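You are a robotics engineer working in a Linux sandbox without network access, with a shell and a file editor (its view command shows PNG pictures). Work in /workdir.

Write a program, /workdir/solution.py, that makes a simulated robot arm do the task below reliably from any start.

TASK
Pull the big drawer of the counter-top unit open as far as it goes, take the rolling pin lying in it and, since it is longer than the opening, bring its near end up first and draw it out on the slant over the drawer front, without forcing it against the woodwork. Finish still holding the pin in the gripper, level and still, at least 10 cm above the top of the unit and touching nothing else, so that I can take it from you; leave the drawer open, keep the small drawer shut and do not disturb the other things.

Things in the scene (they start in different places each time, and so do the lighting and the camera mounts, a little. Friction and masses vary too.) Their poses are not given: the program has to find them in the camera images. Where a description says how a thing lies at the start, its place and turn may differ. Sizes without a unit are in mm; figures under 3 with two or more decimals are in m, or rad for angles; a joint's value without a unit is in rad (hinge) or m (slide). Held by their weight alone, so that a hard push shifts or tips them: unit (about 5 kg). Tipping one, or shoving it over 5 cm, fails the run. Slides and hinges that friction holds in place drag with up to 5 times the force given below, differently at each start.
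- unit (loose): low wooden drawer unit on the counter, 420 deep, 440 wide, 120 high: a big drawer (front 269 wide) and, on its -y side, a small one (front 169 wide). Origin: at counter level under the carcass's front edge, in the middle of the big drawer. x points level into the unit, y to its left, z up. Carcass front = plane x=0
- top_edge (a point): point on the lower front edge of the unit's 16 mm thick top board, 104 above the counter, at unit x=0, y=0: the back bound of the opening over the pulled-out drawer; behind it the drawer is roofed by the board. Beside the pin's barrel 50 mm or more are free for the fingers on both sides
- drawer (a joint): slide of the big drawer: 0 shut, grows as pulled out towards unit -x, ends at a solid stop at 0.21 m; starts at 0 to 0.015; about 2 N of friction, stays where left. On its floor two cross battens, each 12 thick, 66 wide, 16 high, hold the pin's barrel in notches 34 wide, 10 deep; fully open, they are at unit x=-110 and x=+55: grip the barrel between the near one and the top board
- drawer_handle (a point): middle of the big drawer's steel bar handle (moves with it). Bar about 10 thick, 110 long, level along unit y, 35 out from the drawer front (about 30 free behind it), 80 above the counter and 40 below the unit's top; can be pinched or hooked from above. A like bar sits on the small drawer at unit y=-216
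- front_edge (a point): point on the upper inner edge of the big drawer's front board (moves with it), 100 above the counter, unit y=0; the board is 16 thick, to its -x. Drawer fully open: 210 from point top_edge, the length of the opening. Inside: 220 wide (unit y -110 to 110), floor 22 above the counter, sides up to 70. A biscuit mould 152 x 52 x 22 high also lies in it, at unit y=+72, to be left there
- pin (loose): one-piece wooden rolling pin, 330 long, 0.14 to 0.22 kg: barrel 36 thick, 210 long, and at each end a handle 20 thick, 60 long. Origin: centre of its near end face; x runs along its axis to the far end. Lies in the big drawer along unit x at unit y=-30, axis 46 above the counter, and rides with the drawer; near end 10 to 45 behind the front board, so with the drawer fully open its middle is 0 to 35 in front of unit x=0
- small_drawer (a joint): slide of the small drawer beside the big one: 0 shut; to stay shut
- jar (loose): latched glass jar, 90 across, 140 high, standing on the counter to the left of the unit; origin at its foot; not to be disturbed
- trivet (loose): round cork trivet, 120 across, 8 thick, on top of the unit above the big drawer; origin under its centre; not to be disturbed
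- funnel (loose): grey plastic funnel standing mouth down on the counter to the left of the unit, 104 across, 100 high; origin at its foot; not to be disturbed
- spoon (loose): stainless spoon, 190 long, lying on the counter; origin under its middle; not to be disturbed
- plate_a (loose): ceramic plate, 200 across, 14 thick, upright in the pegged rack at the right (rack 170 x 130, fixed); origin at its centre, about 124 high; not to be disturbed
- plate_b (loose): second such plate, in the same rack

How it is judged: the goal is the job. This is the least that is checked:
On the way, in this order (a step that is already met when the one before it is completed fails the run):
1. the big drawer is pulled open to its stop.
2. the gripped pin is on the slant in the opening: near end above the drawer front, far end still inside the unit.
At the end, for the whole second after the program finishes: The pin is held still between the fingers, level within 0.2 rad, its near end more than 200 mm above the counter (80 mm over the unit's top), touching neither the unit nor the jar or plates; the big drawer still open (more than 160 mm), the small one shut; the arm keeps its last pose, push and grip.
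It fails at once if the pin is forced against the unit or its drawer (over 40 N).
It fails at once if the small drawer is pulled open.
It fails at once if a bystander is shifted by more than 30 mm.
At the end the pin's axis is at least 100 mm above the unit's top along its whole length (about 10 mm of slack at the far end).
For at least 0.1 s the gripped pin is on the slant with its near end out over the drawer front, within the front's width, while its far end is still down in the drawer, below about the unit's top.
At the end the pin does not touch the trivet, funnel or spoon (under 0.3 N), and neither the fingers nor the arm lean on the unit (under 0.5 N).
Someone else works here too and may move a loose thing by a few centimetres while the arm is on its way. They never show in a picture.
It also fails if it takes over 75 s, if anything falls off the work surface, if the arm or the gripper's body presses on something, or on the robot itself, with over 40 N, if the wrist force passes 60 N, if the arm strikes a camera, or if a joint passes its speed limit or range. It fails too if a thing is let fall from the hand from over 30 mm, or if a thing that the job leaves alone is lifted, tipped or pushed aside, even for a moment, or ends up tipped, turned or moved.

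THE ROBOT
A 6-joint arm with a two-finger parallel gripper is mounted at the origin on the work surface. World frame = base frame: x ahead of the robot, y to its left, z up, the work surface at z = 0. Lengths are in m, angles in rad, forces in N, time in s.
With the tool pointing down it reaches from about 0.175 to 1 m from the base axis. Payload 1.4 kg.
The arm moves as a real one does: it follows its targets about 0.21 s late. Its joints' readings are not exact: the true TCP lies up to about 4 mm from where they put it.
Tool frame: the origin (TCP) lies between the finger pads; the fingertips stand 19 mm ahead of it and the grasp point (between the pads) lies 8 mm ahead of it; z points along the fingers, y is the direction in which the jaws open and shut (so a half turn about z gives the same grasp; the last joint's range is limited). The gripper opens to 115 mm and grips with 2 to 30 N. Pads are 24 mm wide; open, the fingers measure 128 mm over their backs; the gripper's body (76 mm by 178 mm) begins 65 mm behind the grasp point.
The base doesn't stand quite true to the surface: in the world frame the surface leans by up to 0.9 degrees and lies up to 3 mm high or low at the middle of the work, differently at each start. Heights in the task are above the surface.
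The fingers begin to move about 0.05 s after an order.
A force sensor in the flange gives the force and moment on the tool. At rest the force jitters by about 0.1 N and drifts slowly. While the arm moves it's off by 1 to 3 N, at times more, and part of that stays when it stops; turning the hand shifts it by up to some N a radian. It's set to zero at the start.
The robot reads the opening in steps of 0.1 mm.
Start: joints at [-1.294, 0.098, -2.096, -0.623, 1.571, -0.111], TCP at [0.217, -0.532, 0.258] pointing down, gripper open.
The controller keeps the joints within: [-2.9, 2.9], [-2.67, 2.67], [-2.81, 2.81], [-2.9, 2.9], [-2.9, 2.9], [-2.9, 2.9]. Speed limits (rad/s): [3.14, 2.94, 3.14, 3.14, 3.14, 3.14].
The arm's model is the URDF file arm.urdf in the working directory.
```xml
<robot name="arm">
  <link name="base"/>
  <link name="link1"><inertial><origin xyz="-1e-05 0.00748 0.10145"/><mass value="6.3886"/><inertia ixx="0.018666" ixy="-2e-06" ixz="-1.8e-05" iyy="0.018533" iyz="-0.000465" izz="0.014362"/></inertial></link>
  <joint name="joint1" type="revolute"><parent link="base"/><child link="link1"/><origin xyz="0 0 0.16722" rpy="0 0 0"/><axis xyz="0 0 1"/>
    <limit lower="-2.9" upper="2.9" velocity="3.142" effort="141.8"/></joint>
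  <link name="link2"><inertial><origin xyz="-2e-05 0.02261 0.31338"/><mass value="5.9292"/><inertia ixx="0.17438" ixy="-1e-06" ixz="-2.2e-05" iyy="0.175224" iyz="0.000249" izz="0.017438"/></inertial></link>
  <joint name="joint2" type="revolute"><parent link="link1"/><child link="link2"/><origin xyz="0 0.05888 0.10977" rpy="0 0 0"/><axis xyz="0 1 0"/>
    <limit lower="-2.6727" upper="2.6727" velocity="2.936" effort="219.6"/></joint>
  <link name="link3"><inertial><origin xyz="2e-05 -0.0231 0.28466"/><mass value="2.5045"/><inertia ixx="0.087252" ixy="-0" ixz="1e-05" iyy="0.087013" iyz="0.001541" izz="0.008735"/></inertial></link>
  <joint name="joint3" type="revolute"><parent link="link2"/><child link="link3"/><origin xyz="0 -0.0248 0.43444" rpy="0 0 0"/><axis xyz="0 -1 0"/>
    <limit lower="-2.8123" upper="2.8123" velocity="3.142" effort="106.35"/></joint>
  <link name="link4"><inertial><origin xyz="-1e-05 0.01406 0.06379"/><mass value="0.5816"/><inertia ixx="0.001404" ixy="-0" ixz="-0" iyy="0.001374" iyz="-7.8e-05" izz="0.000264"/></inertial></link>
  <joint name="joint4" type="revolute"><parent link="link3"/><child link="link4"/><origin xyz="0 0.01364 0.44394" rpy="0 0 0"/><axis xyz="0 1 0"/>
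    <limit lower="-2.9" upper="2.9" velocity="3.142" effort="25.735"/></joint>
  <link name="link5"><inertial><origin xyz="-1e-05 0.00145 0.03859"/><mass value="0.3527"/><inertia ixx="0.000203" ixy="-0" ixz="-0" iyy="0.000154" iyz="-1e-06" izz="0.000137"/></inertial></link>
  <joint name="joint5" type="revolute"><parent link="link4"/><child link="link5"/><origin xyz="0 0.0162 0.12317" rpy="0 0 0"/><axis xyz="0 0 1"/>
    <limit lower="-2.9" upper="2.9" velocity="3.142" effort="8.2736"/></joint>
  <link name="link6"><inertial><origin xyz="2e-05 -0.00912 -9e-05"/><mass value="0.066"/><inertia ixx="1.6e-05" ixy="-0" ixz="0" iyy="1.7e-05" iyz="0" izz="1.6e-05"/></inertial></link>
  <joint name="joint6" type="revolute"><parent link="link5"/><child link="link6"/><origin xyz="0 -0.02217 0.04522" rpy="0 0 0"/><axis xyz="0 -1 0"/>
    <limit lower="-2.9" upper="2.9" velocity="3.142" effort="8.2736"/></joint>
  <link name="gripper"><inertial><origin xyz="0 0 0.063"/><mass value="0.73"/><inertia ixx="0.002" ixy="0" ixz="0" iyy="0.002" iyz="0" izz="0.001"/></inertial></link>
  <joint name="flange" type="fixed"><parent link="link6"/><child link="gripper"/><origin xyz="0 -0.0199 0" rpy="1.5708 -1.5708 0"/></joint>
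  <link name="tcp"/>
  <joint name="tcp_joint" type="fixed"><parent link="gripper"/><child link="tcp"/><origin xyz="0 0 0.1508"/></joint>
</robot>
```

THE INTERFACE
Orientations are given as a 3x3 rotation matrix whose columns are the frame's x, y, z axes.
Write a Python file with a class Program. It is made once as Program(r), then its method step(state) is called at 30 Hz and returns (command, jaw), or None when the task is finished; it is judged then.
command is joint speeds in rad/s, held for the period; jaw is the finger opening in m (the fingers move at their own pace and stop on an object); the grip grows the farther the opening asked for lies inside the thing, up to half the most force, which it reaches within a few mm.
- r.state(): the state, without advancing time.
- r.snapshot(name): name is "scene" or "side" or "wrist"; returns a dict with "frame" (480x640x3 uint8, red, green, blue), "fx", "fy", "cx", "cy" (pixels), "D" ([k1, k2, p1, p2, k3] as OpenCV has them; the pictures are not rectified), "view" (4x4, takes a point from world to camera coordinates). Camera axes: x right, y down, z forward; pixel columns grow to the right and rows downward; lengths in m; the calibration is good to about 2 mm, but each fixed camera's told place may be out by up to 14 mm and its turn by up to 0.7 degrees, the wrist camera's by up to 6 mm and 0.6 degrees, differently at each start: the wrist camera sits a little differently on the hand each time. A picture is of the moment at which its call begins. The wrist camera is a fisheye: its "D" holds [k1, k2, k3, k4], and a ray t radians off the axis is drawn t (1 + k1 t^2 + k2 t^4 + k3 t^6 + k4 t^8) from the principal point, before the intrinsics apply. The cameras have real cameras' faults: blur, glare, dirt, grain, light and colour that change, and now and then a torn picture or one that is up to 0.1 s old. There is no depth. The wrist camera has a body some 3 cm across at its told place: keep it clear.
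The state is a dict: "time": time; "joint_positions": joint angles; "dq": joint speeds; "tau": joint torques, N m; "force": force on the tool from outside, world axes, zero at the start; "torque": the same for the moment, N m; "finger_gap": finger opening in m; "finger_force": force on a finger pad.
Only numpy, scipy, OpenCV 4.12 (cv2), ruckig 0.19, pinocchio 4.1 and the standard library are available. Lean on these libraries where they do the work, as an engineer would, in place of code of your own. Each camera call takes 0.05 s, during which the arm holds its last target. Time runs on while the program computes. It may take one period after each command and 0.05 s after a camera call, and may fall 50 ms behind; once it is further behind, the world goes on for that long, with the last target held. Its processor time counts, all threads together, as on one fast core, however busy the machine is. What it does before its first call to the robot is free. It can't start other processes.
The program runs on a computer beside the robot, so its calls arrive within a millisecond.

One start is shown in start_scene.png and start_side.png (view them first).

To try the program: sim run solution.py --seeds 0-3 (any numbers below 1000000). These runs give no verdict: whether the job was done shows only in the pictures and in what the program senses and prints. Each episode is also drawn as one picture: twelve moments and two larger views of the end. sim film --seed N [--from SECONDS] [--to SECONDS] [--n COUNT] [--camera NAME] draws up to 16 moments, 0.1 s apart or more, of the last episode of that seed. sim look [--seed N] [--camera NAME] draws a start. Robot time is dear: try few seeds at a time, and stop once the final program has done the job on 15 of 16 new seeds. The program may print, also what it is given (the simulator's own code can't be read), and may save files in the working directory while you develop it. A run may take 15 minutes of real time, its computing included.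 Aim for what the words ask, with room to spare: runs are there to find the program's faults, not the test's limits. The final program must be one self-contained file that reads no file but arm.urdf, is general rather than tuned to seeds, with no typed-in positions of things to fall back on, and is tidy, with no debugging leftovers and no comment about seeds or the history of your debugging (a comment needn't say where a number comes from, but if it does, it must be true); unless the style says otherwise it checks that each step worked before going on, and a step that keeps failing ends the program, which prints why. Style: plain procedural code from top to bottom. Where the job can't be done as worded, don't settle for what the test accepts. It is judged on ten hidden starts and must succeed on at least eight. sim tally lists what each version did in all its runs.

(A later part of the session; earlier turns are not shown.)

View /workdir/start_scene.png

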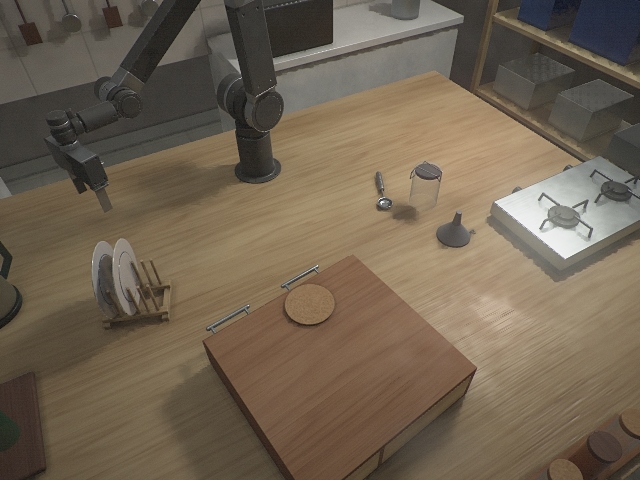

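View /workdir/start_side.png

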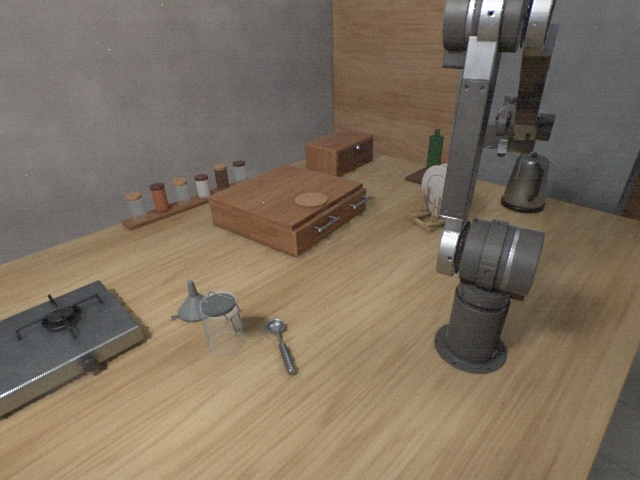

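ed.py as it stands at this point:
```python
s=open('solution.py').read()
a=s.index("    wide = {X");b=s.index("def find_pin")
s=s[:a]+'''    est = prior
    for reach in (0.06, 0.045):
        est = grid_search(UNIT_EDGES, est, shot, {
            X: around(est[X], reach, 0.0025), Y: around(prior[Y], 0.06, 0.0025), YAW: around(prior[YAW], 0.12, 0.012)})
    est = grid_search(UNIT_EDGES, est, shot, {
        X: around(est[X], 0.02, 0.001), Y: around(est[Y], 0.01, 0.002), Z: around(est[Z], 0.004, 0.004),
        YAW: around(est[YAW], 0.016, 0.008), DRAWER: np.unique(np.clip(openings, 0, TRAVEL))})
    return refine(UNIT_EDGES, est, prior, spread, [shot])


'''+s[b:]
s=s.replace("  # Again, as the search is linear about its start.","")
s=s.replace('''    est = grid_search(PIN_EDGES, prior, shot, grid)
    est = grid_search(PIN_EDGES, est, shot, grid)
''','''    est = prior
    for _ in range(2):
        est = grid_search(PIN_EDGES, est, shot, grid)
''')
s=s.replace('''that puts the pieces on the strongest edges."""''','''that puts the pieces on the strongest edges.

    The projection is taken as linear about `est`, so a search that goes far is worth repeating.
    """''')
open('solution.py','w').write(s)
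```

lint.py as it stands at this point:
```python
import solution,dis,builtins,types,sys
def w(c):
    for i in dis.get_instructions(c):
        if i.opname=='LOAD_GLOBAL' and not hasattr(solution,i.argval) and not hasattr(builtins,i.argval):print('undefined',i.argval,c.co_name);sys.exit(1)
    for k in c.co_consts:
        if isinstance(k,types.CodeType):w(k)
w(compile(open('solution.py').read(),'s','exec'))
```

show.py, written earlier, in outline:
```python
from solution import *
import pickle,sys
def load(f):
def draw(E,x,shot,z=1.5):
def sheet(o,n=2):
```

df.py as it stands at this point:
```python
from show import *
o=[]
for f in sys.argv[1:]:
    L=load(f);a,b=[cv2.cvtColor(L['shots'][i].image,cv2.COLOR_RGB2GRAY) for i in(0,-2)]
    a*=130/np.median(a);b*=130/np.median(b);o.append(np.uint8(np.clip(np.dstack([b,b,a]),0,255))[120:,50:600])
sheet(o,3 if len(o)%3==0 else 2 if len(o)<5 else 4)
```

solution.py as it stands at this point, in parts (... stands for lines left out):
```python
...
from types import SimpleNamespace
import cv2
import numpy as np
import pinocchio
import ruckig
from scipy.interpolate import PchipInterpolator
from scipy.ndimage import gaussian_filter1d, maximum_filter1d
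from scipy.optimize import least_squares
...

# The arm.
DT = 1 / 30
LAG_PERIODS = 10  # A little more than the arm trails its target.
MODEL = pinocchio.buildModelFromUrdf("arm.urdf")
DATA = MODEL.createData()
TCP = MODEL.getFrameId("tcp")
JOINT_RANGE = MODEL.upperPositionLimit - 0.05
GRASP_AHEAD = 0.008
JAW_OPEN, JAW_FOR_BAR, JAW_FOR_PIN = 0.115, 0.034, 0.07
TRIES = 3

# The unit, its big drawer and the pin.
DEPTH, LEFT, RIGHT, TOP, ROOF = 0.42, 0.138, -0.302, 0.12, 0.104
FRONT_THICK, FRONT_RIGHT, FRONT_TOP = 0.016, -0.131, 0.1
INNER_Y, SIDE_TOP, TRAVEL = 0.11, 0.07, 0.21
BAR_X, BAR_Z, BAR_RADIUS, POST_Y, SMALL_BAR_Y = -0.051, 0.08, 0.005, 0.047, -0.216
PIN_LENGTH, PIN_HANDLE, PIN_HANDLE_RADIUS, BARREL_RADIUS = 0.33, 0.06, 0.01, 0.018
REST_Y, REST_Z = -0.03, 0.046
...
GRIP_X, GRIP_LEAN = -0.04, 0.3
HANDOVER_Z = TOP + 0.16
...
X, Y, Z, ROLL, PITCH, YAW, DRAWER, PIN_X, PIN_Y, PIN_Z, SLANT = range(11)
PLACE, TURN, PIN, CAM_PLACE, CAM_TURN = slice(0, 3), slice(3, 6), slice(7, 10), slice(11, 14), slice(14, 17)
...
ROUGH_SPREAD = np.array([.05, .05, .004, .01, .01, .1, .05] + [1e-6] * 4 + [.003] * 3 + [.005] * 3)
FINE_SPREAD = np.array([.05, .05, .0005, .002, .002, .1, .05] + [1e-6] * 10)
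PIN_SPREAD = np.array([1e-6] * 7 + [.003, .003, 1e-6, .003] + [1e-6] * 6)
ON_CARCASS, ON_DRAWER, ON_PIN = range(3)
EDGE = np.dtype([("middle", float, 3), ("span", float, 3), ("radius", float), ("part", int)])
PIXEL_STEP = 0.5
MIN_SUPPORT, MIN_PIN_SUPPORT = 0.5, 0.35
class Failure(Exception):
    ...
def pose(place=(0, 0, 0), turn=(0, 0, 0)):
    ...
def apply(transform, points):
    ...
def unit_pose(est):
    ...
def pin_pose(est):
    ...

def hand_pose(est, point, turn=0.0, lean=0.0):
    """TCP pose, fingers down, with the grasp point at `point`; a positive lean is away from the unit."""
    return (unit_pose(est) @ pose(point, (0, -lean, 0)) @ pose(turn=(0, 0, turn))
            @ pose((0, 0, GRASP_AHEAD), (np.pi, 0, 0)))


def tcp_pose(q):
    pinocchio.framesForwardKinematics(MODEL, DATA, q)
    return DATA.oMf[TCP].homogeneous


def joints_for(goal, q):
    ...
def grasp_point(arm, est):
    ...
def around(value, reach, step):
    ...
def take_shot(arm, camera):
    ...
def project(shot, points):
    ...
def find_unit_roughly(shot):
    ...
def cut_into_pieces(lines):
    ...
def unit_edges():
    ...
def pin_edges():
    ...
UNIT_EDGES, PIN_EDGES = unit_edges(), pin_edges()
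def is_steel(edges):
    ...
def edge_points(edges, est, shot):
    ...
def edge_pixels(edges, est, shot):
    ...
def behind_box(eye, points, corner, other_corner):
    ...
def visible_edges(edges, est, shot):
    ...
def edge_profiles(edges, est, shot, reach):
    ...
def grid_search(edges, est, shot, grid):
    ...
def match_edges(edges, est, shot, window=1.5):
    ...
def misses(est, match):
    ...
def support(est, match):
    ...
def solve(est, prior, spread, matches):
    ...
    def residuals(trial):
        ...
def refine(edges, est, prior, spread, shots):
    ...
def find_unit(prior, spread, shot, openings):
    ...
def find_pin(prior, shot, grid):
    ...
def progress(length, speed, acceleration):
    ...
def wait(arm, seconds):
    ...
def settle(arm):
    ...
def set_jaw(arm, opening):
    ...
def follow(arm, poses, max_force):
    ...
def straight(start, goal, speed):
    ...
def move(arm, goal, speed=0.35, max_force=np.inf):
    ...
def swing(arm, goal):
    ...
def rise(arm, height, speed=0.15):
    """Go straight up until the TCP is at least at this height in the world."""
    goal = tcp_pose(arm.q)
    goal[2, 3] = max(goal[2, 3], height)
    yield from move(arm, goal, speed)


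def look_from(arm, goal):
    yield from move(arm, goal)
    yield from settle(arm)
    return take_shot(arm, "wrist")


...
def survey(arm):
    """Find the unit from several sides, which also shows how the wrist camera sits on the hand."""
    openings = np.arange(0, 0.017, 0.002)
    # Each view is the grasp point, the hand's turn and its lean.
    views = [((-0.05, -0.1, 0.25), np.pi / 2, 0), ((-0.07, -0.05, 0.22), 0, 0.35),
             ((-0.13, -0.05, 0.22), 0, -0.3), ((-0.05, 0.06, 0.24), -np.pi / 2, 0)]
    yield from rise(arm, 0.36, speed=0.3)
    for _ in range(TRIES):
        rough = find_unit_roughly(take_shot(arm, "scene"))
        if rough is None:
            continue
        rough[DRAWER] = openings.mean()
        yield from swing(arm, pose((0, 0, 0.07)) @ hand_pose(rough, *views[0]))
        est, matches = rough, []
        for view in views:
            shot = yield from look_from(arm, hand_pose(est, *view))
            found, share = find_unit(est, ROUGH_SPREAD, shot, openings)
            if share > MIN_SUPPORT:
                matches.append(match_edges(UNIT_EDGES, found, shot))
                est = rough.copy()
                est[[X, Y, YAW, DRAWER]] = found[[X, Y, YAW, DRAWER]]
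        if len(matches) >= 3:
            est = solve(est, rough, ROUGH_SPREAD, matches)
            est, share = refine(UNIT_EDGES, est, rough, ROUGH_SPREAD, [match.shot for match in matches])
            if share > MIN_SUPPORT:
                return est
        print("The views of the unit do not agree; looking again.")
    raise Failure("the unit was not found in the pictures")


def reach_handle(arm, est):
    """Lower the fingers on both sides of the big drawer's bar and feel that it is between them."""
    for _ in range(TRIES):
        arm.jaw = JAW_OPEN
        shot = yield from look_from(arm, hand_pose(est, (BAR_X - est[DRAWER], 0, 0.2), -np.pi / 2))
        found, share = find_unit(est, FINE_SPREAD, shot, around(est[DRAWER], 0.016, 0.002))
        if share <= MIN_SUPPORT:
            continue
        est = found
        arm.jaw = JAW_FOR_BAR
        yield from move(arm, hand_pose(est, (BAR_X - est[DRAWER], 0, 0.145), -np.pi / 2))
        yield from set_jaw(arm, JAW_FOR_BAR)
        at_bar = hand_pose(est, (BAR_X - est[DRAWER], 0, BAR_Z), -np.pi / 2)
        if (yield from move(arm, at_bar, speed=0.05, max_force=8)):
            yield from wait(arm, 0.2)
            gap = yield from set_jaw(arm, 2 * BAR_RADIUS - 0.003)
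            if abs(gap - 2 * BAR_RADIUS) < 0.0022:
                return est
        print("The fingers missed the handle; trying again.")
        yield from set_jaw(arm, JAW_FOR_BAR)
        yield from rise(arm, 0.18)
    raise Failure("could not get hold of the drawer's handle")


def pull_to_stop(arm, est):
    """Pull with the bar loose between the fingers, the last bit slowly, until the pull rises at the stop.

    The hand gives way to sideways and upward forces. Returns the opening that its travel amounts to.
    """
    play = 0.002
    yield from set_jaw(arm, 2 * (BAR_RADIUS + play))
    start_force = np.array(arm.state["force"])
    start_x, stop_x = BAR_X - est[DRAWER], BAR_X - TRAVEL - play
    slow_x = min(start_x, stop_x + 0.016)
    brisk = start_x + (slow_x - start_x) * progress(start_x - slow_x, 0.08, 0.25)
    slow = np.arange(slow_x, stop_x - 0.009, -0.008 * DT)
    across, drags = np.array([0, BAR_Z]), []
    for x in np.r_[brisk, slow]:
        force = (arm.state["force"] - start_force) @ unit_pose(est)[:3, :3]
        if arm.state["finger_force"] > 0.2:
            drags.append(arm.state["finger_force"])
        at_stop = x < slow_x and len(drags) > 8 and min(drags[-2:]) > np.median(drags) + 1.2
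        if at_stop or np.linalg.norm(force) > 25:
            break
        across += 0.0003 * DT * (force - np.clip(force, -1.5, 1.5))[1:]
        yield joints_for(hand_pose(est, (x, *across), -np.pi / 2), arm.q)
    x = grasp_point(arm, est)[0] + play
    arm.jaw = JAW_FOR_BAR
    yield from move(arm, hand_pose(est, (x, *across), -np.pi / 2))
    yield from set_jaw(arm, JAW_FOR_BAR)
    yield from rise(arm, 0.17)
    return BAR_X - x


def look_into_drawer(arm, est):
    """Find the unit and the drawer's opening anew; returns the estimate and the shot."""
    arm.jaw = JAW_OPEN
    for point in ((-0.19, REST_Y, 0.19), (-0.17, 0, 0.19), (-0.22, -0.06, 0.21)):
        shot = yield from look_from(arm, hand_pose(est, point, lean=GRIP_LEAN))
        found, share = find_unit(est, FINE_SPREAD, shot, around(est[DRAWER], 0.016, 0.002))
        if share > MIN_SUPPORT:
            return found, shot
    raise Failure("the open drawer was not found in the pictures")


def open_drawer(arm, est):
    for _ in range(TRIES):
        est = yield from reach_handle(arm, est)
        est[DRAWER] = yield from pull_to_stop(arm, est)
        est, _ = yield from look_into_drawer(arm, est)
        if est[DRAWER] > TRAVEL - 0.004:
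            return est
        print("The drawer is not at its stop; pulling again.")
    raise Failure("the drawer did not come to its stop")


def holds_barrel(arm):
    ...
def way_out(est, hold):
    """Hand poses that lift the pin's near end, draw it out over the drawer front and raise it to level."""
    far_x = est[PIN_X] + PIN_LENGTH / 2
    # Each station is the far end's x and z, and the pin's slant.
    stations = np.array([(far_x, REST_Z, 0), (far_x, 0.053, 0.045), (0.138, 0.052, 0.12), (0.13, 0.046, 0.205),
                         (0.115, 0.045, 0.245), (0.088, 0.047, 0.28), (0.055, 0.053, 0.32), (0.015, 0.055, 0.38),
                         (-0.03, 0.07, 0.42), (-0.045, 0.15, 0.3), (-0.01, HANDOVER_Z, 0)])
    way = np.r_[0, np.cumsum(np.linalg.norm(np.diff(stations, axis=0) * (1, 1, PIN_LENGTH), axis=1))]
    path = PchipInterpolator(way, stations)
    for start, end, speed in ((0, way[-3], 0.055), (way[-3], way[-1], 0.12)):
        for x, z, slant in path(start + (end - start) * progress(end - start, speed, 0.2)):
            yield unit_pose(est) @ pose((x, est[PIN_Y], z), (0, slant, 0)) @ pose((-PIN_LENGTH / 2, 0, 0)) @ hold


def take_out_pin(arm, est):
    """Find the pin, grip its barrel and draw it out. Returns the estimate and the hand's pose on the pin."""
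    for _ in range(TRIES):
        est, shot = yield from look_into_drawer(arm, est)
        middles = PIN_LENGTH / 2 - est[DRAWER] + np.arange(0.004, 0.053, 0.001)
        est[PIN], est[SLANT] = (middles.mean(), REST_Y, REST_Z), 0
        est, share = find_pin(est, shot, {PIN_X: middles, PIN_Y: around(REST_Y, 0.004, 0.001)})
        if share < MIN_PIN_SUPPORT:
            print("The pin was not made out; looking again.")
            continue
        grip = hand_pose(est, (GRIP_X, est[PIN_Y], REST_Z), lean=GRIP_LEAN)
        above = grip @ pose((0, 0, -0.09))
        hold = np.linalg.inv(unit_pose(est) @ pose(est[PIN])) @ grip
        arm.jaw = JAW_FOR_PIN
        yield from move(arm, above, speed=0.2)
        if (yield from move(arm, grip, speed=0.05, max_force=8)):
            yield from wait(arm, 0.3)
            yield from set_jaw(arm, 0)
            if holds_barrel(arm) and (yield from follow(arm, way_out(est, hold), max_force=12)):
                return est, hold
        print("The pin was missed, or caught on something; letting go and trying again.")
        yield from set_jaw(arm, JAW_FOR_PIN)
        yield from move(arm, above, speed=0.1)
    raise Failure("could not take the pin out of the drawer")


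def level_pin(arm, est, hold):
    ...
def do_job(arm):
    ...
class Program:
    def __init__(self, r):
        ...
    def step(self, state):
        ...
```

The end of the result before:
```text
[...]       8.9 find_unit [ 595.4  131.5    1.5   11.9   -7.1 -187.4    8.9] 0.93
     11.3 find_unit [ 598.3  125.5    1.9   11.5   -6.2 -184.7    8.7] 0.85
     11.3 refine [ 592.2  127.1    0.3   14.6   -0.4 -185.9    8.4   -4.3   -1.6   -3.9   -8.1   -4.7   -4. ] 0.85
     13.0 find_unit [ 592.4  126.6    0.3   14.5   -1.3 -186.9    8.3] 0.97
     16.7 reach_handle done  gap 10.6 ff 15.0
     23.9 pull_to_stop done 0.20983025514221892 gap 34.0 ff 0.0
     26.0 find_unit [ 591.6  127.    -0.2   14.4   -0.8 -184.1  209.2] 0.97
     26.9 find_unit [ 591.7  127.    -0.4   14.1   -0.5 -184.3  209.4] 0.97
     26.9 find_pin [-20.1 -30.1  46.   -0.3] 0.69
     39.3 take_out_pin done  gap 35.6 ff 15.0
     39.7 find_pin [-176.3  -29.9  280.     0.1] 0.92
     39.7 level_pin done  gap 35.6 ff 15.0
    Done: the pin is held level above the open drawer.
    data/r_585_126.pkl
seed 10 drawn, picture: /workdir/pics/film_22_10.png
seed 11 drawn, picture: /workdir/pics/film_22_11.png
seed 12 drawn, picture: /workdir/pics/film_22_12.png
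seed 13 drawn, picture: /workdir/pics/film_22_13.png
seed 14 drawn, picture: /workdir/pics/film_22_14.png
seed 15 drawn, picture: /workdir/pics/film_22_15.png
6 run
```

```bash
cd /workdir; cat > rk.py <<'E'
import solution
from solution import *
solution.JOINT_RANGE[:]=9
def Q(T):return joints_for(T,np.r_[np.arctan2(T[1,3],T[0,3]),.1,-2.1,-.6,1.57,0])
for ux in (.52,.55,.585,.70):
    e=np.zeros(17);e[X]=ux;e[PIN]=(-.0,-.03,.046);e[DRAWER]=.21
    hold=np.linalg.inv(unit_pose(e)@pose(e[PIN]))@hand_pose(e,(GRIP_X,-.03,REST_Z),lean=GRIP_LEAN)
    print(ux,'pull',[Q(hand_pose(e,(-.272,0,.08),-np.pi/2,l))[2].round(2).item() for l in(0,-.2,-.3)],
     'look',[Q(hand_pose(e,p,0,l))[2].round(2).item() for p,l in(((-.19,-.03,.19),.3),((-.17,-.03,.2),.2),((-.16,-.03,.21),.15))],
     'out',[Q(T)[2].round(2).item() for T in list(way_out(e,hold))[::-20][::-1]])
E
python3 rk.py
```

```text
0.52 pull [-2.98, -2.87, -2.81] look [-2.87, -2.76, -2.7] out [-2.52, -2.54, -2.55, -2.56, -2.61, -2.65, -2.69, -2.72, -2.73, -2.75, -2.75, -2.75, -2.76]
0.55 pull [-2.91, -2.8, -2.74] look [-2.81, -2.7, -2.64] out [-2.45, -2.46, -2.48, -2.49, -2.54, -2.59, -2.62, -2.66, -2.66, -2.7, -2.71, -2.72, -2.72]
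0.585 pull [-2.83, -2.72, -2.66] look [-2.73, -2.63, -2.57] out [-2.36, -2.38, -2.39, -2.4, -2.46, -2.5, -2.54, -2.58, -2.59, -2.63, -2.65, -2.67, -2.67]
0.7 pull [-2.55, -2.44, -2.38] look [-2.47, -2.36, -2.31] out [-2.08, -2.09, -2.1, -2.11, -2.17, -2.22, -2.26, -2.32, -2.32, -2.38, -2.43, -2.45, -2.45]
```

```bash
cd /workdir; cat > ed.py <<'E'
s=open('solution.py').read()
def rep(a,b):
    global s
    assert s.count(a)==1,a
    s=s.replace(a,b)
rep("upperPositionLimit - 0.05","upperPositionLimit - 0.03")
rep("0.115, 0.034, 0.07","0.115, 0.028, 0.07")
rep('''def tcp_pose(''','''def handle_pose(est, point):
    """Hand pose at the drawer's bar. Close to the base the hand leans over the drawer, to spare the elbow."""
    nearest = np.linalg.norm(apply(unit_pose(est), np.array([BAR_X - TRAVEL, 0, 0]))[:2])
    lean = np.interp(nearest, (0.28, 0.4), (-0.4, 0)) * np.interp(BAR_X - point[0], (0.06, 0.19), (0, 1))
    return hand_pose(est, point, -np.pi / 2, lean)


def backed_off(hand, distance):
    return hand @ pose((0, 0, -distance))


def tcp_pose(''')
a=s.index("def reach_handle");b=s.index("def pull_to_stop")
s=s[:a]+'''def reach_handle(arm, est):
    """Lower the fingers on both sides of the big drawer's bar and feel that it is between them."""
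    doubt = 0.002  # About the drawer's opening; it grows after a miss, which may have pushed the drawer.
    for _ in range(TRIES):
        arm.jaw = JAW_OPEN
        shot = yield from look_from(arm, backed_off(handle_pose(est, (BAR_X - est[DRAWER], 0, BAR_Z)), 0.12))
        found, share = find_unit(est, FINE_SPREAD, shot, around(est[DRAWER], doubt, 0.002))
        doubt = 0.016
        if share <= MIN_SUPPORT:
            print("The handle was not made out; looking again.")
            continue
        est = found
        at_bar = handle_pose(est, (BAR_X - est[DRAWER], 0, BAR_Z))
        arm.jaw = JAW_FOR_BAR
        yield from move(arm, backed_off(at_bar, 0.065))
        yield from set_jaw(arm, JAW_FOR_BAR)
        if (yield from move(arm, at_bar, speed=0.05, max_force=8)):
            yield from wait(arm, 0.2)
            gap = yield from set_jaw(arm, 2 * BAR_RADIUS - 0.003)
            if abs(gap - 2 * BAR_RADIUS) < 0.0022:
                return est
        print("The fingers missed the handle; trying again.")
        yield from set_jaw(arm, JAW_FOR_BAR)
        yield from move(arm, backed_off(at_bar, 0.09), speed=0.15)
    raise Failure("could not get hold of the drawer's handle")


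'''+s[b:]
rep("joints_for(hand_pose(est, (x, *across), -np.pi / 2), arm.q)","joints_for(handle_pose(est, (x, *across)), arm.q)")
rep('''    x = grasp_point(arm, est)[0] + play
    arm.jaw = JAW_FOR_BAR
    yield from move(arm, hand_pose(est, (x, *across), -np.pi / 2))
    yield from set_jaw(arm, JAW_FOR_BAR)
    yield from rise(arm, 0.17)
    return BAR_X - x
''','''    x = grasp_point(arm, est)[0]
    at_bar = handle_pose(est, (x, *across))
    arm.jaw = JAW_FOR_BAR
    yield from move(arm, at_bar)
    yield from set_jaw(arm, JAW_FOR_BAR)
    yield from move(arm, backed_off(at_bar, 0.09), speed=0.15)
    return BAR_X - play - x
''')
rep("((-0.19, REST_Y, 0.19), (-0.17, 0, 0.19), (-0.22, -0.06, 0.21))","((-0.17, REST_Y, 0.21), (-0.16, 0, 0.2), (-0.19, -0.06, 0.23))")
rep("hand_pose(est, point, lean=GRIP_LEAN)","hand_pose(est, point, lean=0.15)")
rep("(-0.01, HANDOVER_Z, 0)","(0.03, HANDOVER_Z, 0)")
rep("grip @ pose((0, 0, -0.09))","backed_off(grip, 0.09)")
a=s.index("def rise(");b=s.index("def look_from");s=s[:a]+s[b:]
rep("    yield from rise(arm, 0.36, speed=0.3)\n","    yield from move(arm, pose((0, 0, 0.1)) @ tcp_pose(arm.q))\n")
open('solution.py','w').write(s)
E
python3 ed.py; cat > rk.py <<'E'
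from solution import *
import itertools
q0=np.array([-1.294,0.098,-2.096,-0.623,1.571,-0.111])
def Q(T):return joints_for(T,np.r_[np.arctan2(T[1,3],T[0,3]),.1,-2.1,-.6,1.57,0])
for ux in (.53,.55,.6,.72):
  M=[];zz=[]
  for uy,yaw in itertools.product((-.22,-.1,0,.1,.22),(-.3,0,.3)):
    e=np.zeros(17);e[[X,Y,YAW]]=ux,uy,yaw;e[PIN]=(0,-.03,.046);e[DRAWER]=.21
    hold=np.linalg.inv(unit_pose(e)@pose(e[PIN]))@hand_pose(e,(GRIP_X,-.03,REST_Z),lean=GRIP_LEAN)
    try:
      a=SimpleNamespace(q=joints_for(pose((0,0,.1))@tcp_pose(q0),q0));S=list(swing(a,pose((0,0,.07))@hand_pose(e,(-.05,-.1,.25),np.pi/2)));zz+=[tcp_pose(q)[2,3] for q in S]
      M+=[Q(T) for T in [handle_pose(e,(x,0,.08)) for x in np.linspace(-.05,-.272,8)]+[hand_pose(e,(-.17,-.03,.21),0,.15)]+list(way_out(e,hold))[::10]]+S
    except Failure as f:print(ux,uy,yaw,f)
  print(ux,np.abs(M).max(0).round(2),min(zz))
E
python3 rk.py; mv data/r_* old; python3 lint.py && cat solution.py dbg_tail.py > dbg.py && sim run dbg.py --seeds 11 && python3 -c "
from show import *
import glob
L=load(glob.glob('data/r_*')[0]);t=L['pull_to_stop'];trace(L,t[0]+.3,t[1]+.4,5)"
```

```text
0.53 [1.29 0.83 2.74 1.84 1.85 2.55] 0.3279999863454488
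0.55 [1.29 0.72 2.72 1.8  1.85 2.53] 0.32799998056303387
0.6 [1.29 0.66 2.68 1.7  1.84 2.48] 0.32799994946137145
0.72 [1.29 0.77 2.5  1.49 1.81 2.39] 0.32799928604640166
seed 11: ran (41.93 s, 1.46 s of it while the program computed)
  peaks (forces smoothed over 0.04 s; joint_speed as a share of its limit): {'wrist_N': 14.43, 'joint_speed': 0.61}
  printed:
      4.9 find_unit [ 565.2  -87.6   -1.2   -4.1   -9.  -188.5    2. ] 0.86
      7.3 find_unit [ 559.6  -86.2   -2.5   -4.5   -2.9 -192.     2.9] 0.79
      9.3 find_unit [ 559.3  -84.9   -1.5   -3.9  -14.7 -186.3    2.8] 0.64
     11.6 find_unit [ 560.9  -78.3   -1.6    0.1    4.5 -187.7    3.3] 0.77
     11.6 refine [ 563.7  -83.2   -1.4   -0.1   -5.  -191.     2.6    0.7    3.     2.5   -1.6    8.9   -0.5] 0.69
     13.2 find_unit [ 563.7  -83.8   -1.3   -0.2   -5.2 -191.9    2.5] 0.69
     16.7 reach_handle done  gap 10.6 ff 15.0
     23.7 pull_to_stop done 0.20982118973995761 gap 28.1 ff 0.0
     25.8 find_unit [ 563.1  -82.8   -1.8   -0.7   -5.5 -190.3  209.5] 0.88
     26.7 find_unit [ 563.3  -82.7   -2.1   -1.3   -5.7 -190.1  209.7] 0.88
     26.7 find_pin [-17.  -30.5  46.   -0.1] 1.00
     39.1 take_out_pin done  gap 35.6 ff 15.0
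     39.5 find_pin [-137.7  -30.4  280.5   -4.1] 0.83
     39.5 level_pin done  gap 35.6 ff 15.0
    Done: the pin is held level above the open drawer.
    data/r_565_-87.pkl
seed 11 drawn, picture: /workdir/pics/film_23_11.png
1 run
17.07 [-53.4  -1.5  80. ] [-52.9  -1.   80.8] [0. 0. 0.] [0. 0. 0.] 14.0 0.0
17.23 [-53.4  -1.5  79.9] [-54.   -1.   80.8] [ 0.  -0.3  0.1] [0.1 0.1 0. ] 14.0 0.0
17.40 [-54.8  -1.4  79.4] [-60.8  -1.   80.8] [ 5.7 -0.8 -2.2] [-0.9 -9.2  0.1] 14.1 2.6
17.57 [-60.7  -1.4  79.4] [-73.   -1.   80.7] [ 5.3 -0.4 -3.3] [-1.2 -6.6  0.2] 14.1 1.9
17.73 [-72.3  -1.3  79.5] [-86.3  -0.9  80.6] [ 4.3 -1.  -4. ] [-0.3 -6.   0.2] 14.1 1.8
17.90 [-84.6  -1.3  79.9] [-99.5  -0.9  80.5] [ 3.9 -0.1 -2.3] [ 0.4 -6.1  0.1] 14.1 1.8
18.07 [-97.5  -1.3  79.9] [-112.7   -0.9   80.4] [ 4.3  0.3 -4.5] [ 0.9 -5.9  0.2] 14.1 1.8
18.23 [-110.5   -1.2   79.8] [-125.9   -0.9   80.4] [ 3.6  0.7 -2.8] [ 1.  -5.9  0.2] 14.1 1.7
18.40 [-123.4   -1.2   80. ] [-139.1   -0.8   80.3] [ 4.3  0.6 -3.1] [ 1.6 -6.4  0.2] 14.1 1.8
18.57 [-136.5   -1.2   80.1] [-152.3   -0.8   80.2] [ 4.   1.1 -1.4] [ 2.2 -6.5  0.2] 14.1 1.8
18.73 [-149.4   -1.1   80.2] [-165.5   -0.8   80.3] [4.2 2.3 1.1] [ 2.9 -6.6  0.1] 14.1 1.7
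18.90 [-162.5   -1.1   80.3] [-178.7   -0.7   80.3] [5.2 1.4 3.2] [ 3.3 -6.5 -0.1] 14.1 1.7
19.07 [-176.1   -1.3   80.1] [-191.9   -0.7   80.4] [5.4 0.4 2. ] [ 1.  -6.5  0.2] 14.1 1.6
19.23 [-189.6   -1.3   79.9] [-205.1   -0.7   80.4] [ 5.8 -0.1  2.5] [-0.1 -6.5  0.4] 14.1 1.5
19.40 [-202.9   -1.2   79.9] [-218.3   -0.7   80.5] [ 4.9 -0.3  2. ] [-0.9 -6.5  0.5] 14.1 1.5
19.57 [-216.2   -1.1   79.9] [-231.5   -0.7   80.5] [ 5.3 -0.7  1.6] [-1.3 -6.5  0.6] 14.1 1.5
19.73 [-229.2   -1.    80. ] [-242.    -0.6   80.5] [ 6.  -1.5  1.1] [-1.5 -6.4  0.7] 14.1 1.4
19.90 [-239.7   -1.    80.1] [-246.2   -0.6   80.5] [ 5.9 -2.1  0.5] [-2.1 -6.4  0.9] 14.1 1.4
20.07 [-245.1   -0.9   80. ] [-246.7   -0.6   80.5] [ 5.1 -1.8  1.3] [-1.9 -5.8  0.9] 14.1 1.2
20.23 [-246.6   -0.9   80. ] [-248.    -0.6   80.5] [ 5.9 -0.7  1.6] [-1.5 -6.2  0.8] 14.1 1.3
20.40 [-248.1   -0.9   79.9] [-249.3   -0.6   80.5] [ 6.  -1.3  1.5] [-1.3 -6.2  0.6] 14.1 1.3
20.57 [-249.6   -0.9   79.9] [-250.7   -0.6   80.5] [ 5.9 -0.8  1.1] [-1.3 -6.6  0.8] 14.1 1.4
20.73 [-251.    -0.9   79.9] [-252.    -0.6   80.5] [ 5.3 -1.1  0.4] [-1.3 -6.8  0.6] 14.1 1.5
20.90 [-252.4   -0.9   79.9] [-253.3   -0.6   80.5] [ 5.  -1.3  0.3] [-1.3 -6.9  0.6] 14.1 1.5
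21.07 [-253.7   -0.9   79.9] [-254.7   -0.6   80.5] [ 4.9 -0.6  0.4] [-1.3 -7.1  0.7] 14.1 1.6
21.23 [-255.1   -0.9   79.9] [-256.    -0.6   80.5] [ 5.4 -0.2  0.4] [-1.3 -7.2  0.7] 14.1 1.6
21.40 [-256.4   -0.9   79.9] [-257.3   -0.6   80.5] [ 5.7 -0.9 -0.5] [-1.3 -7.3  0.8] 14.1 1.6
21.57 [-257.8   -0.8   79.9] [-258.7   -0.6   80.5] [ 5.9 -0.8 -0.9] [-1.2 -7.4  0.6] 14.1 1.7
21.73 [-259.1   -0.8   79.9] [-260.    -0.6   80.5] [ 5.2 -1.  -1.6] [-1.2 -7.7  0.7] 14.1 1.8
21.90 [-260.4   -0.8   79.9] [-261.3   -0.6   80.5] [ 5.4 -0.4 -2. ] [-1.2 -7.9  0.6] 14.1 1.8
22.07 [-261.7   -0.8   79.9] [-262.7   -0.6   80.5] [ 5.8 -0.7 -2.5] [-1.2 -8.2  0.7] 14.1 1.9
22.23 [-262.6   -0.9   80. ] [-263.3   -0.6   80.4] [ 5.3 -0.6 -3.6] [-1.1 -7.2  0.6] 14.7 1.7
22.40 [-264.3   -0.7   79.6] [-262.2   -0.6   80.4] [ 2.8 -0.   0.1] [-0.  -1.5  0.3] 27.3 0.0
22.57 [-263.6   -0.8   79.9] [-262.2   -0.6   80.4] [ 2.2  0.  -0.3] [-0.  -1.5  0.2] 27.9 0.0
22.73 [-262.8   -0.9   80.1] [-262.1   -0.6   81. ] [ 2.2 -0.1 -0.2] [-0.  -1.5  0.3] 28.1 0.0
22.90 [-263.1   -0.8   80.3] [-259.2   -0.6   90.3] [ 2.3 -0.6 -0.7] [ 0.1 -1.4  0.3] 28.1 0.0
23.07 [-261.2   -1.1   88.1] [-252.5   -0.7  111.7] [ 1.3 -0.3 -0.9] [ 0.1 -1.4  0.2] 28.1 0.0
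23.23 [-254.2   -1.5  107. ] [-245.1   -0.7  135.1] [ 1.8  0.2 -1.3] [ 0.1 -1.5  0.2] 28.1 0.0
23.40 [-246.3   -1.6  129.9] [-238.5   -0.7  156.5] [ 2.2  0.5 -0.8] [ 0.  -1.5  0.2] 28.1 0.0
23.57 [-239.2   -1.7  151.2] [-235.6   -0.7  165.8] [ 2.5  0.2 -0.5] [ 0.  -1.4  0.3] 28.1 0.0
23.73 [-235.7   -1.6  162.7] [-235.3   -0.8  166.4] [ 1.8  0.5 -1. ] [ 0.1 -1.5  0.2] 28.6 0.0
23.90 [-236.2   -1.2  164.3] [-233.4   -1.7  167.7] [ 2.  -0.3 -0.6] [ 0.1 -1.4  0.1] 50.4 0.0
```

```bash
cd /workdir; sed -i 's/np.median(drags) + 1.2/np.median(drags[-60:]) + 1.2/' solution.py; python3 lint.py && cat solution.py dbg_tail.py > dbg.py && sim run dbg.py --seeds 16-20 | grep -v drawn; python3 df.py data/r_*; mv m.png d.png; python3 an.py data/r_*; sed -n '1,60p;335,470p' solution.py; awk 'length>120' solution.py
```

View /workdir/d.png

```text
seed 16: ran (41.53 s, 1.32 s of it while the program computed)
  peaks (forces smoothed over 0.04 s; joint_speed as a share of its limit): {'wrist_N': 13.61, 'joint_speed': 0.6}
  printed:
      4.9 find_unit [663.3 -61.6   4.7  -4.6  -1.7 -62.    9.1] 0.90
      7.2 find_unit [660.2 -58.    3.7  -8.5   4.4 -64.1   9.2] 0.79
      9.1 find_unit [662.9 -58.8   5.   -1.1  -5.9 -63.1   9.5] 0.77
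     11.4 find_unit [664.9 -55.9   3.7  -1.   -1.1 -62.5   9.5] 0.87
     11.4 refine [664.2 -59.2   3.8  -4.   -1.  -65.7   9.3  -1.1   2.5  -2.5  -3.5   3.   -2.3] 0.78
     13.1 find_unit [664.5 -58.1   3.9  -4.2  -1.7 -66.8   9.3] 0.57
     16.5 reach_handle done  gap 10.6 ff 15.0
     23.4 pull_to_stop done 0.20978558058140762 gap 28.1 ff 0.0
     25.4 find_unit [664.3 -59.2   3.7  -4.5  -1.7 -65.8 210.5] 0.94
     26.3 find_unit [664.3 -59.2   3.5  -4.9  -1.6 -65.8 210.6] 0.94
     26.3 find_pin [-21.3 -30.4  46.   -0.2] 0.94
     38.7 take_out_pin done  gap 35.8 ff 15.0
     39.1 find_pin [-137.   -30.1  280.3    5.2] 1.00
     39.1 level_pin done  gap 35.8 ff 15.0
    Done: the pin is held level above the open drawer.
    data/r_663_-61.pkl
seed 17: ran (41.53 s, 1.52 s of it while the program computed)
  peaks (forces smoothed over 0.04 s; joint_speed as a share of its limit): {'wrist_N': 13.86, 'joint_speed': 0.6}
  printed:
      4.8 find_unit [ 630.1 -102.3    2.3    1.7   -9.2  -58.9    0.1] 0.82
      7.2 find_unit [ 632.9 -106.3    2.8   -1.6   -4.5  -60.5    0.2] 0.80
      9.1 find_unit [ 638.4 -110.1    3.2    0.   -25.7  -55.5    2.4] 0.85
     11.5 find_unit [ 631.6 -111.1    2.6    0.3   -4.4  -62.7    2.4] 0.82
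     11.5 refine [ 631.6 -106.7   -1.7    6.6   -8.9  -60.1    1.4   -1.4   -2.9   -6.8   -0.3    3.2    0.8] 0.72
     13.2 find_unit [ 630.4 -109.    -1.7    6.6   -8.8  -56.5    0.6] 0.77
     16.6 reach_handle done  gap 10.6 ff 15.0
     23.2 pull_to_stop done 0.2068528521073521 gap 28.1 ff 0.0
     25.3 find_unit [ 633.9 -107.6   -1.6    7.9   -8.8  -58.8  211.3] 0.71
     26.3 find_unit [ 633.9 -107.6   -1.5    8.9   -8.7  -59.1  211.3] 0.78
     26.3 find_pin [-24.4 -31.3  46.   -0.1] 1.00
     38.7 take_out_pin done  gap 35.8 ff 15.0
     39.1 find_pin [-134.   -31.6  280.2   14. ] 0.75
     39.1 level_pin done  gap 35.8 ff 15.0
    Done: the pin is held level above the open drawer.
    data/r_630_-102.pkl
seed 18: ran (42.23 s, 1.4 s of it while the program computed)
  peaks (forces smoothed over 0.04 s; joint_speed as a share of its limit): {'wrist_N': 12.48, 'joint_speed': 0.61}
  printed:
      4.8 find_unit [ 624.1  -26.8    4.2    3.2  -10.  -173.1   14.5] 0.90
      7.2 find_unit [ 618.9  -24.1    4.2   -3.8   -6.6 -173.8   14.8] 0.88
      9.0 find_unit [ 621.9  -26.     5.     8.3  -14.7 -172.3   14.6] 0.69
     11.4 find_unit [ 622.3  -21.8    4.8   -0.3  -13.1 -174.2   14.8] 0.82
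     11.4 refine [ 624.5  -24.3    3.     4.6  -16.9 -173.3   14.7    1.2    3.7   -3.7   -0.4    0.8    0.2] 0.69
     13.1 find_unit [ 625.1  -23.7    3.3    4.8  -18.3 -172.9   14.9] 0.71
     16.6 reach_handle done  gap 10.6 ff 15.0
     24.0 pull_to_stop done 0.21087894880413682 gap 28.1 ff 0.0
     26.1 find_unit [ 624.3  -24.4    3.3    4.   -17.9 -173.8  211.4] 0.85
     26.9 find_unit [ 624.5  -24.3    3.3    3.4  -17.9 -174.2  211.6] 0.88
     26.9 find_pin [-10.1 -30.5  46.    0.2] 0.93
     39.4 take_out_pin done  gap 35.8 ff 15.0
     39.8 find_pin [-135.6  -30.4  280.1   14.1] 0.88
     39.8 level_pin done  gap 35.8 ff 15.0
    Done: the pin is held level above the open drawer.
    data/r_624_-26.pkl
seed 19: ran (42.0 s, 1.5 s of it while the program computed)
  peaks (forces smoothed over 0.04 s; joint_speed as a share of its limit): {'wrist_N': 13.09, 'joint_speed': 0.6}
  printed:
      4.6 find_unit [ 675.9   85.     1.9   -2.9   -6.4 -189.4    4.2] 0.81
      7.0 find_unit [ 679.3   87.2    1.9    1.9   -6.6 -185.5    5.6] 0.83
      9.0 find_unit [ 680.1   86.     1.7    3.7  -24.6 -182.8    4.9] 0.71
     11.4 find_unit [ 679.8   81.8    3.7    2.2   -3.5 -185.2    4.9] 0.86
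     11.4 refine [ 679.2   84.3    2.4    7.1   -9.5 -183.8    4.8   -1.9    0.9   -0.3    4.    -1.8    0.4] 0.71
     13.1 find_unit [ 679.9   82.2    2.6    7.   -10.4 -181.8    5.5] 0.69
     16.6 reach_handle done  gap 10.6 ff 15.0
     23.8 pull_to_stop done 0.21048926648067667 gap 28.1 ff 0.0
     25.8 find_unit [ 679.3   84.     2.5    7.3  -10.7 -182.1  210.9] 0.79
     26.8 find_unit [ 679.3   84.     2.4    7.4  -11.1 -182.5  211. ] 0.80
     26.8 find_pin [-18.2 -30.9  46.    0. ] 1.00
     39.2 take_out_pin done  gap 35.8 ff 15.0
     39.6 find_pin [-137.2  -30.2  280.2   -4.3] 1.00
     39.6 level_pin done  gap 35.8 ff 15.0
    Done: the pin is held level above the open drawer.
    data/r_675_84.pkl
seed 20: ran (42.17 s, 1.67 s of it while the program computed)
  peaks (forces smoothed over 0.04 s; joint_speed as a share of its limit): {'wrist_N': 11.15, 'joint_speed': 0.61}
  printed:
      4.8 find_unit [635.  -22.3   2.6  -4.2  -7.5  12.    6.1] 0.88
      7.2 find_unit [634.4 -22.    4.   -3.6   0.7  11.4   6.5] 0.90
      9.2 find_unit [636.8 -21.3   3.1   3.2  -9.7   8.5   6.3] 0.71
     11.5 find_unit [635.9 -22.    3.8   1.2  -9.4   8.8   6.2] 0.82
     11.5 refine [636.2 -22.6   3.4  -3.6  -9.7   5.5   6.2   0.2  -1.5  -2.7  -7.2  -1.3  -5.1] 0.64
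     13.2 find_unit [636.2 -22.7   3.4  -4.   -9.4   5.8   6.3] 0.86
     16.7 reach_handle done  gap 10.6 ff 15.0
     23.8 pull_to_stop done 0.20972320945264628 gap 28.1 ff 0.0
     25.9 find_unit [635.2 -22.5   3.   -4.9 -10.1   6.7 209.6] 0.84
     26.9 find_unit [635.4 -22.5   2.8  -5.9 -10.6   6.8 209.8] 0.86
     26.9 find_pin [-23.3 -29.7  46.    0.1] 0.94
     39.4 take_out_pin done  gap 35.6 ff 15.0
     39.8 find_pin [-137.3  -29.6  280.3    5. ] 1.00
     39.8 level_pin done  gap 35.6 ff 15.0
    Done: the pin is held level above the open drawer.
    data/r_634_-22.pkl
5 run
data/r_565_-87.pkl way-out torque resid 0.021 Nm | drag 3.0 stop 13.7 N | bar pinch 8.7 N pin grip 1.4 N
data/r_624_-26.pkl way-out torque resid 0.031 Nm | drag 6.8 stop 12.9 N | bar pinch 2.9 N pin grip 1.3 N
data/r_630_-102.pkl way-out torque resid 0.048 Nm | drag 3.8 stop 13.1 N | bar pinch 4.2 N pin grip 1.3 N
data/r_634_-22.pkl way-out torque resid 0.030 Nm | drag 6.9 stop 10.6 N | bar pinch 9.2 N pin grip 2.5 N
data/r_663_-61.pkl way-out torque resid 0.048 Nm | drag 3.4 stop 12.0 N | bar pinch 1.6 N pin grip 1.5 N
data/r_675_84.pkl way-out torque resid 0.024 Nm | drag 5.0 stop 11.4 N | bar pinch 1.8 N pin grip 1.3 N
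"""Open the big drawer, draw the rolling pin out on the slant and hold it up level.

The scene camera finds the unit roughly. An edge model of the unit, drawer and pin is then
fitted to wrist pictures, together with the error of the wrist camera's mount. Every step that
takes time is a generator that yields one joint target per period; do_job() lists the steps.
Lengths are in m and angles in rad. Points are in the unit's frame unless said otherwise.
"""
from types import SimpleNamespace

import cv2
import numpy as np
import pinocchio
import ruckig
from scipy.interpolate import PchipInterpolator
from scipy.ndimage import gaussian_filter1d, maximum_filter1d
from scipy.optimize import least_squares

cv2.setNumThreads(1)

# The arm.
DT = 1 / 30
LAG_PERIODS = 10  # A little more than the arm trails its target.
MODEL = pinocchio.buildModelFromUrdf("arm.urdf")
DATA = MODEL.createData()
TCP = MODEL.getFrameId("tcp")
JOINT_RANGE = MODEL.upperPositionLimit - 0.03
GRASP_AHEAD = 0.008
JAW_OPEN, JAW_FOR_BAR, JAW_FOR_PIN = 0.115, 0.028, 0.07
TRIES = 3

# The unit, its big drawer and the pin.
DEPTH, LEFT, RIGHT, TOP, ROOF = 0.42, 0.138, -0.302, 0.12, 0.104
FRONT_THICK, FRONT_RIGHT, FRONT_TOP = 0.016, -0.131, 0.1
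INNER_Y, SIDE_TOP, TRAVEL = 0.11, 0.07, 0.21
BAR_X, BAR_Z, BAR_RADIUS, POST_Y, SMALL_BAR_Y = -0.051, 0.08, 0.005, 0.047, -0.216
PIN_LENGTH, PIN_HANDLE, PIN_HANDLE_RADIUS, BARREL_RADIUS = 0.33, 0.06, 0.01, 0.018
REST_Y, REST_Z = -0.03, 0.046

# The grip on the pin: near its middle, the hand leaning back to clear the top board.
GRIP_X, GRIP_LEAN = -0.04, 0.3
HANDOVER_Z = TOP + 0.16

# An estimate is a vector: the unit's place and turn in the world, the drawer's opening, the
# pin's middle and slant (near end up), and the correction to the wrist camera's place and turn.
X, Y, Z, ROLL, PITCH, YAW, DRAWER, PIN_X, PIN_Y, PIN_Z, SLANT = range(11)
PLACE, TURN, PIN, CAM_PLACE, CAM_TURN = slice(0, 3), slice(3, 6), slice(7, 10), slice(11, 14), slice(14, 17)
# How far each entry may stray in a fit: before the survey, after it, and for the pin alone.
ROUGH_SPREAD = np.array([.05, .05, .004, .01, .01, .1, .05] + [1e-6] * 4 + [.003] * 3 + [.005] * 3)
FINE_SPREAD = np.array([.05, .05, .0005, .002, .002, .1, .05] + [1e-6] * 10)
PIN_SPREAD = np.array([1e-6] * 7 + [.003, .003, 1e-6, .003] + [1e-6] * 6)

ON_CARCASS, ON_DRAWER, ON_PIN = range(3)
EDGE = np.dtype([("middle", float, 3), ("span", float, 3), ("radius", float), ("part", int)])
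PIXEL_STEP = 0.5
MIN_SUPPORT, MIN_PIN_SUPPORT = 0.5, 0.35


class Failure(Exception):
    """A step did not work and the program has to end."""

        parts = [(trial - prior) / spread]
        for match in matches:
            miss = misses(trial, match) / 0.8
            parts.append(match.weights * np.sign(miss) * np.sqrt(np.log1p(miss ** 2)))
        return np.concatenate(parts)
    return least_squares(residuals, est, x_scale=spread, max_nfev=12, ftol=1e-3).x


def refine(edges, est, prior, spread, shots):
    """The estimate that fits all the shots, and its support in the one that it fits worst."""
    for window in (3, 2, 1.5):
        est = solve(est, prior, spread, [match_edges(edges, est, shot, window) for shot in shots])
    return est, min(support(est, match_edges(edges, est, shot)) for shot in shots)


def find_unit(prior, spread, shot, openings):
    """Fit unit and drawer to one wrist shot, allowing that the unit is some centimetres off the prior."""
    est = prior
    for reach in (0.06, 0.045):
        est = grid_search(UNIT_EDGES, est, shot, {
            X: around(est[X], reach, 0.0025), Y: around(prior[Y], 0.06, 0.0025), YAW: around(prior[YAW], 0.12, 0.012)})
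    est = grid_search(UNIT_EDGES, est, shot, {
        X: around(est[X], 0.02, 0.001), Y: around(est[Y], 0.01, 0.002), Z: around(est[Z], 0.004, 0.004),
        YAW: around(est[YAW], 0.016, 0.008), DRAWER: np.unique(np.clip(openings, 0, TRAVEL))})
    return refine(UNIT_EDGES, est, prior, spread, [shot])


def find_pin(prior, shot, grid):
    """Fit the pin to one wrist shot, searching the grid first."""
    est = prior
    for _ in range(2):
        est = grid_search(PIN_EDGES, est, shot, grid)
    return refine(PIN_EDGES, est, est, PIN_SPREAD, [shot])


# ---------------------------------------------------------------- motion

def progress(length, speed, acceleration):
    """Share of a path done after each period of a jerk-limited move from rest to rest."""
    length = max(length, 1e-6)
    order = ruckig.InputParameter(1)
    order.current_position, order.target_position = [0.0], [length]
    order.max_velocity, order.max_acceleration, order.max_jerk = [speed], [acceleration], [6 * acceleration]
    trajectory = ruckig.Trajectory(1)
    ruckig.Ruckig(1).calculate(order, trajectory)
    times = np.linspace(0, trajectory.duration, int(trajectory.duration / DT) + 2)[1:]
    return np.array([trajectory.at_time(t)[0][0] for t in times]) / length


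def wait(arm, seconds):
    for _ in range(round(seconds / DT)):
        yield arm.q


def settle(arm):
    """Come to rest in free space and count targets from the joints' readings, which takes out the sag."""
    yield from wait(arm, 0.4)
    for _ in range(30):
        if np.abs(arm.state["dq"]).max() < 0.006:
            break
        yield arm.q
    arm.q = np.array(arm.state["joint_positions"])


def set_jaw(arm, opening):
    """Order an opening, wait until the fingers stand still, and return their gap."""
    arm.jaw = opening
    yield from wait(arm, 0.15)
    for _ in range(20):
        gap = arm.state["finger_gap"]
        yield from wait(arm, 0.1)
        if abs(arm.state["finger_gap"] - gap) < 0.00025:
            break
    return arm.state["finger_gap"]


def follow(arm, poses, max_force):
    """Pass through one TCP pose per period. On meeting a force, go back the same way and return False."""
    start_force, passed = np.array(arm.state["force"]), [arm.q] * LAG_PERIODS
    for goal in poses:
        if np.linalg.norm(arm.state["force"] - start_force) > max_force:
            yield from passed[-LAG_PERIODS::-1]
            yield from wait(arm, 0.4)
            return False
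        passed.append(joints_for(goal, arm.q))
        yield passed[-1]
    return True


def straight(start, goal, speed):
    """Poses on the straight line between two poses; a radian of turn counts as 0.2 m."""
    shift, turn = goal[:3, 3] - start[:3, 3], pinocchio.log3(start[:3, :3].T @ goal[:3, :3])
    length = max(np.linalg.norm(shift), 0.2 * np.linalg.norm(turn))
    return (pose(shift * s) @ start @ pose(turn=turn * s) for s in progress(length, speed, min(0.8, 4 * speed)))


def move(arm, goal, speed=0.35, max_force=np.inf):
    return (yield from follow(arm, straight(tcp_pose(arm.q), goal, speed), max_force))


def swing(arm, goal):
    """Move in joint space, to the solution that faces the goal with the last joint least wound up."""
    start = arm.q
    change = joints_for(goal, np.r_[np.arctan2(goal[1, 3], goal[0, 3]), start[1:5], 0]) - start
    for share in progress(np.abs(change).max(), 1.2, 2.0):
        yield start + share * change


def look_from(arm, goal):
    yield from move(arm, goal)
    yield from settle(arm)
    return take_shot(arm, "wrist")


# ---------------------------------------------------------------- the steps

def survey(arm):
    """Find the unit from several sides, which also shows how the wrist camera sits on the hand."""
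    openings = np.arange(0, 0.017, 0.002)
    # Each view is the grasp point, the hand's turn and its lean.
    views = [((-0.05, -0.1, 0.25), np.pi / 2, 0), ((-0.07, -0.05, 0.22), 0, 0.35),
             ((-0.13, -0.05, 0.22), 0, -0.3), ((-0.05, 0.06, 0.24), -np.pi / 2, 0)]
    yield from move(arm, pose((0, 0, 0.1)) @ tcp_pose(arm.q))
    for _ in range(TRIES):
        rough = find_unit_roughly(take_shot(arm, "scene"))
        if rough is None:
            continue
        rough[DRAWER] = openings.mean()
        yield from swing(arm, pose((0, 0, 0.07)) @ hand_pose(rough, *views[0]))
        est, matches = rough, []
        for view in views:
            shot = yield from look_from(arm, hand_pose(est, *view))
            found, share = find_unit(est, ROUGH_SPREAD, shot, openings)
            if share > MIN_SUPPORT:
                matches.append(match_edges(UNIT_EDGES, found, shot))
                est = rough.copy()
```

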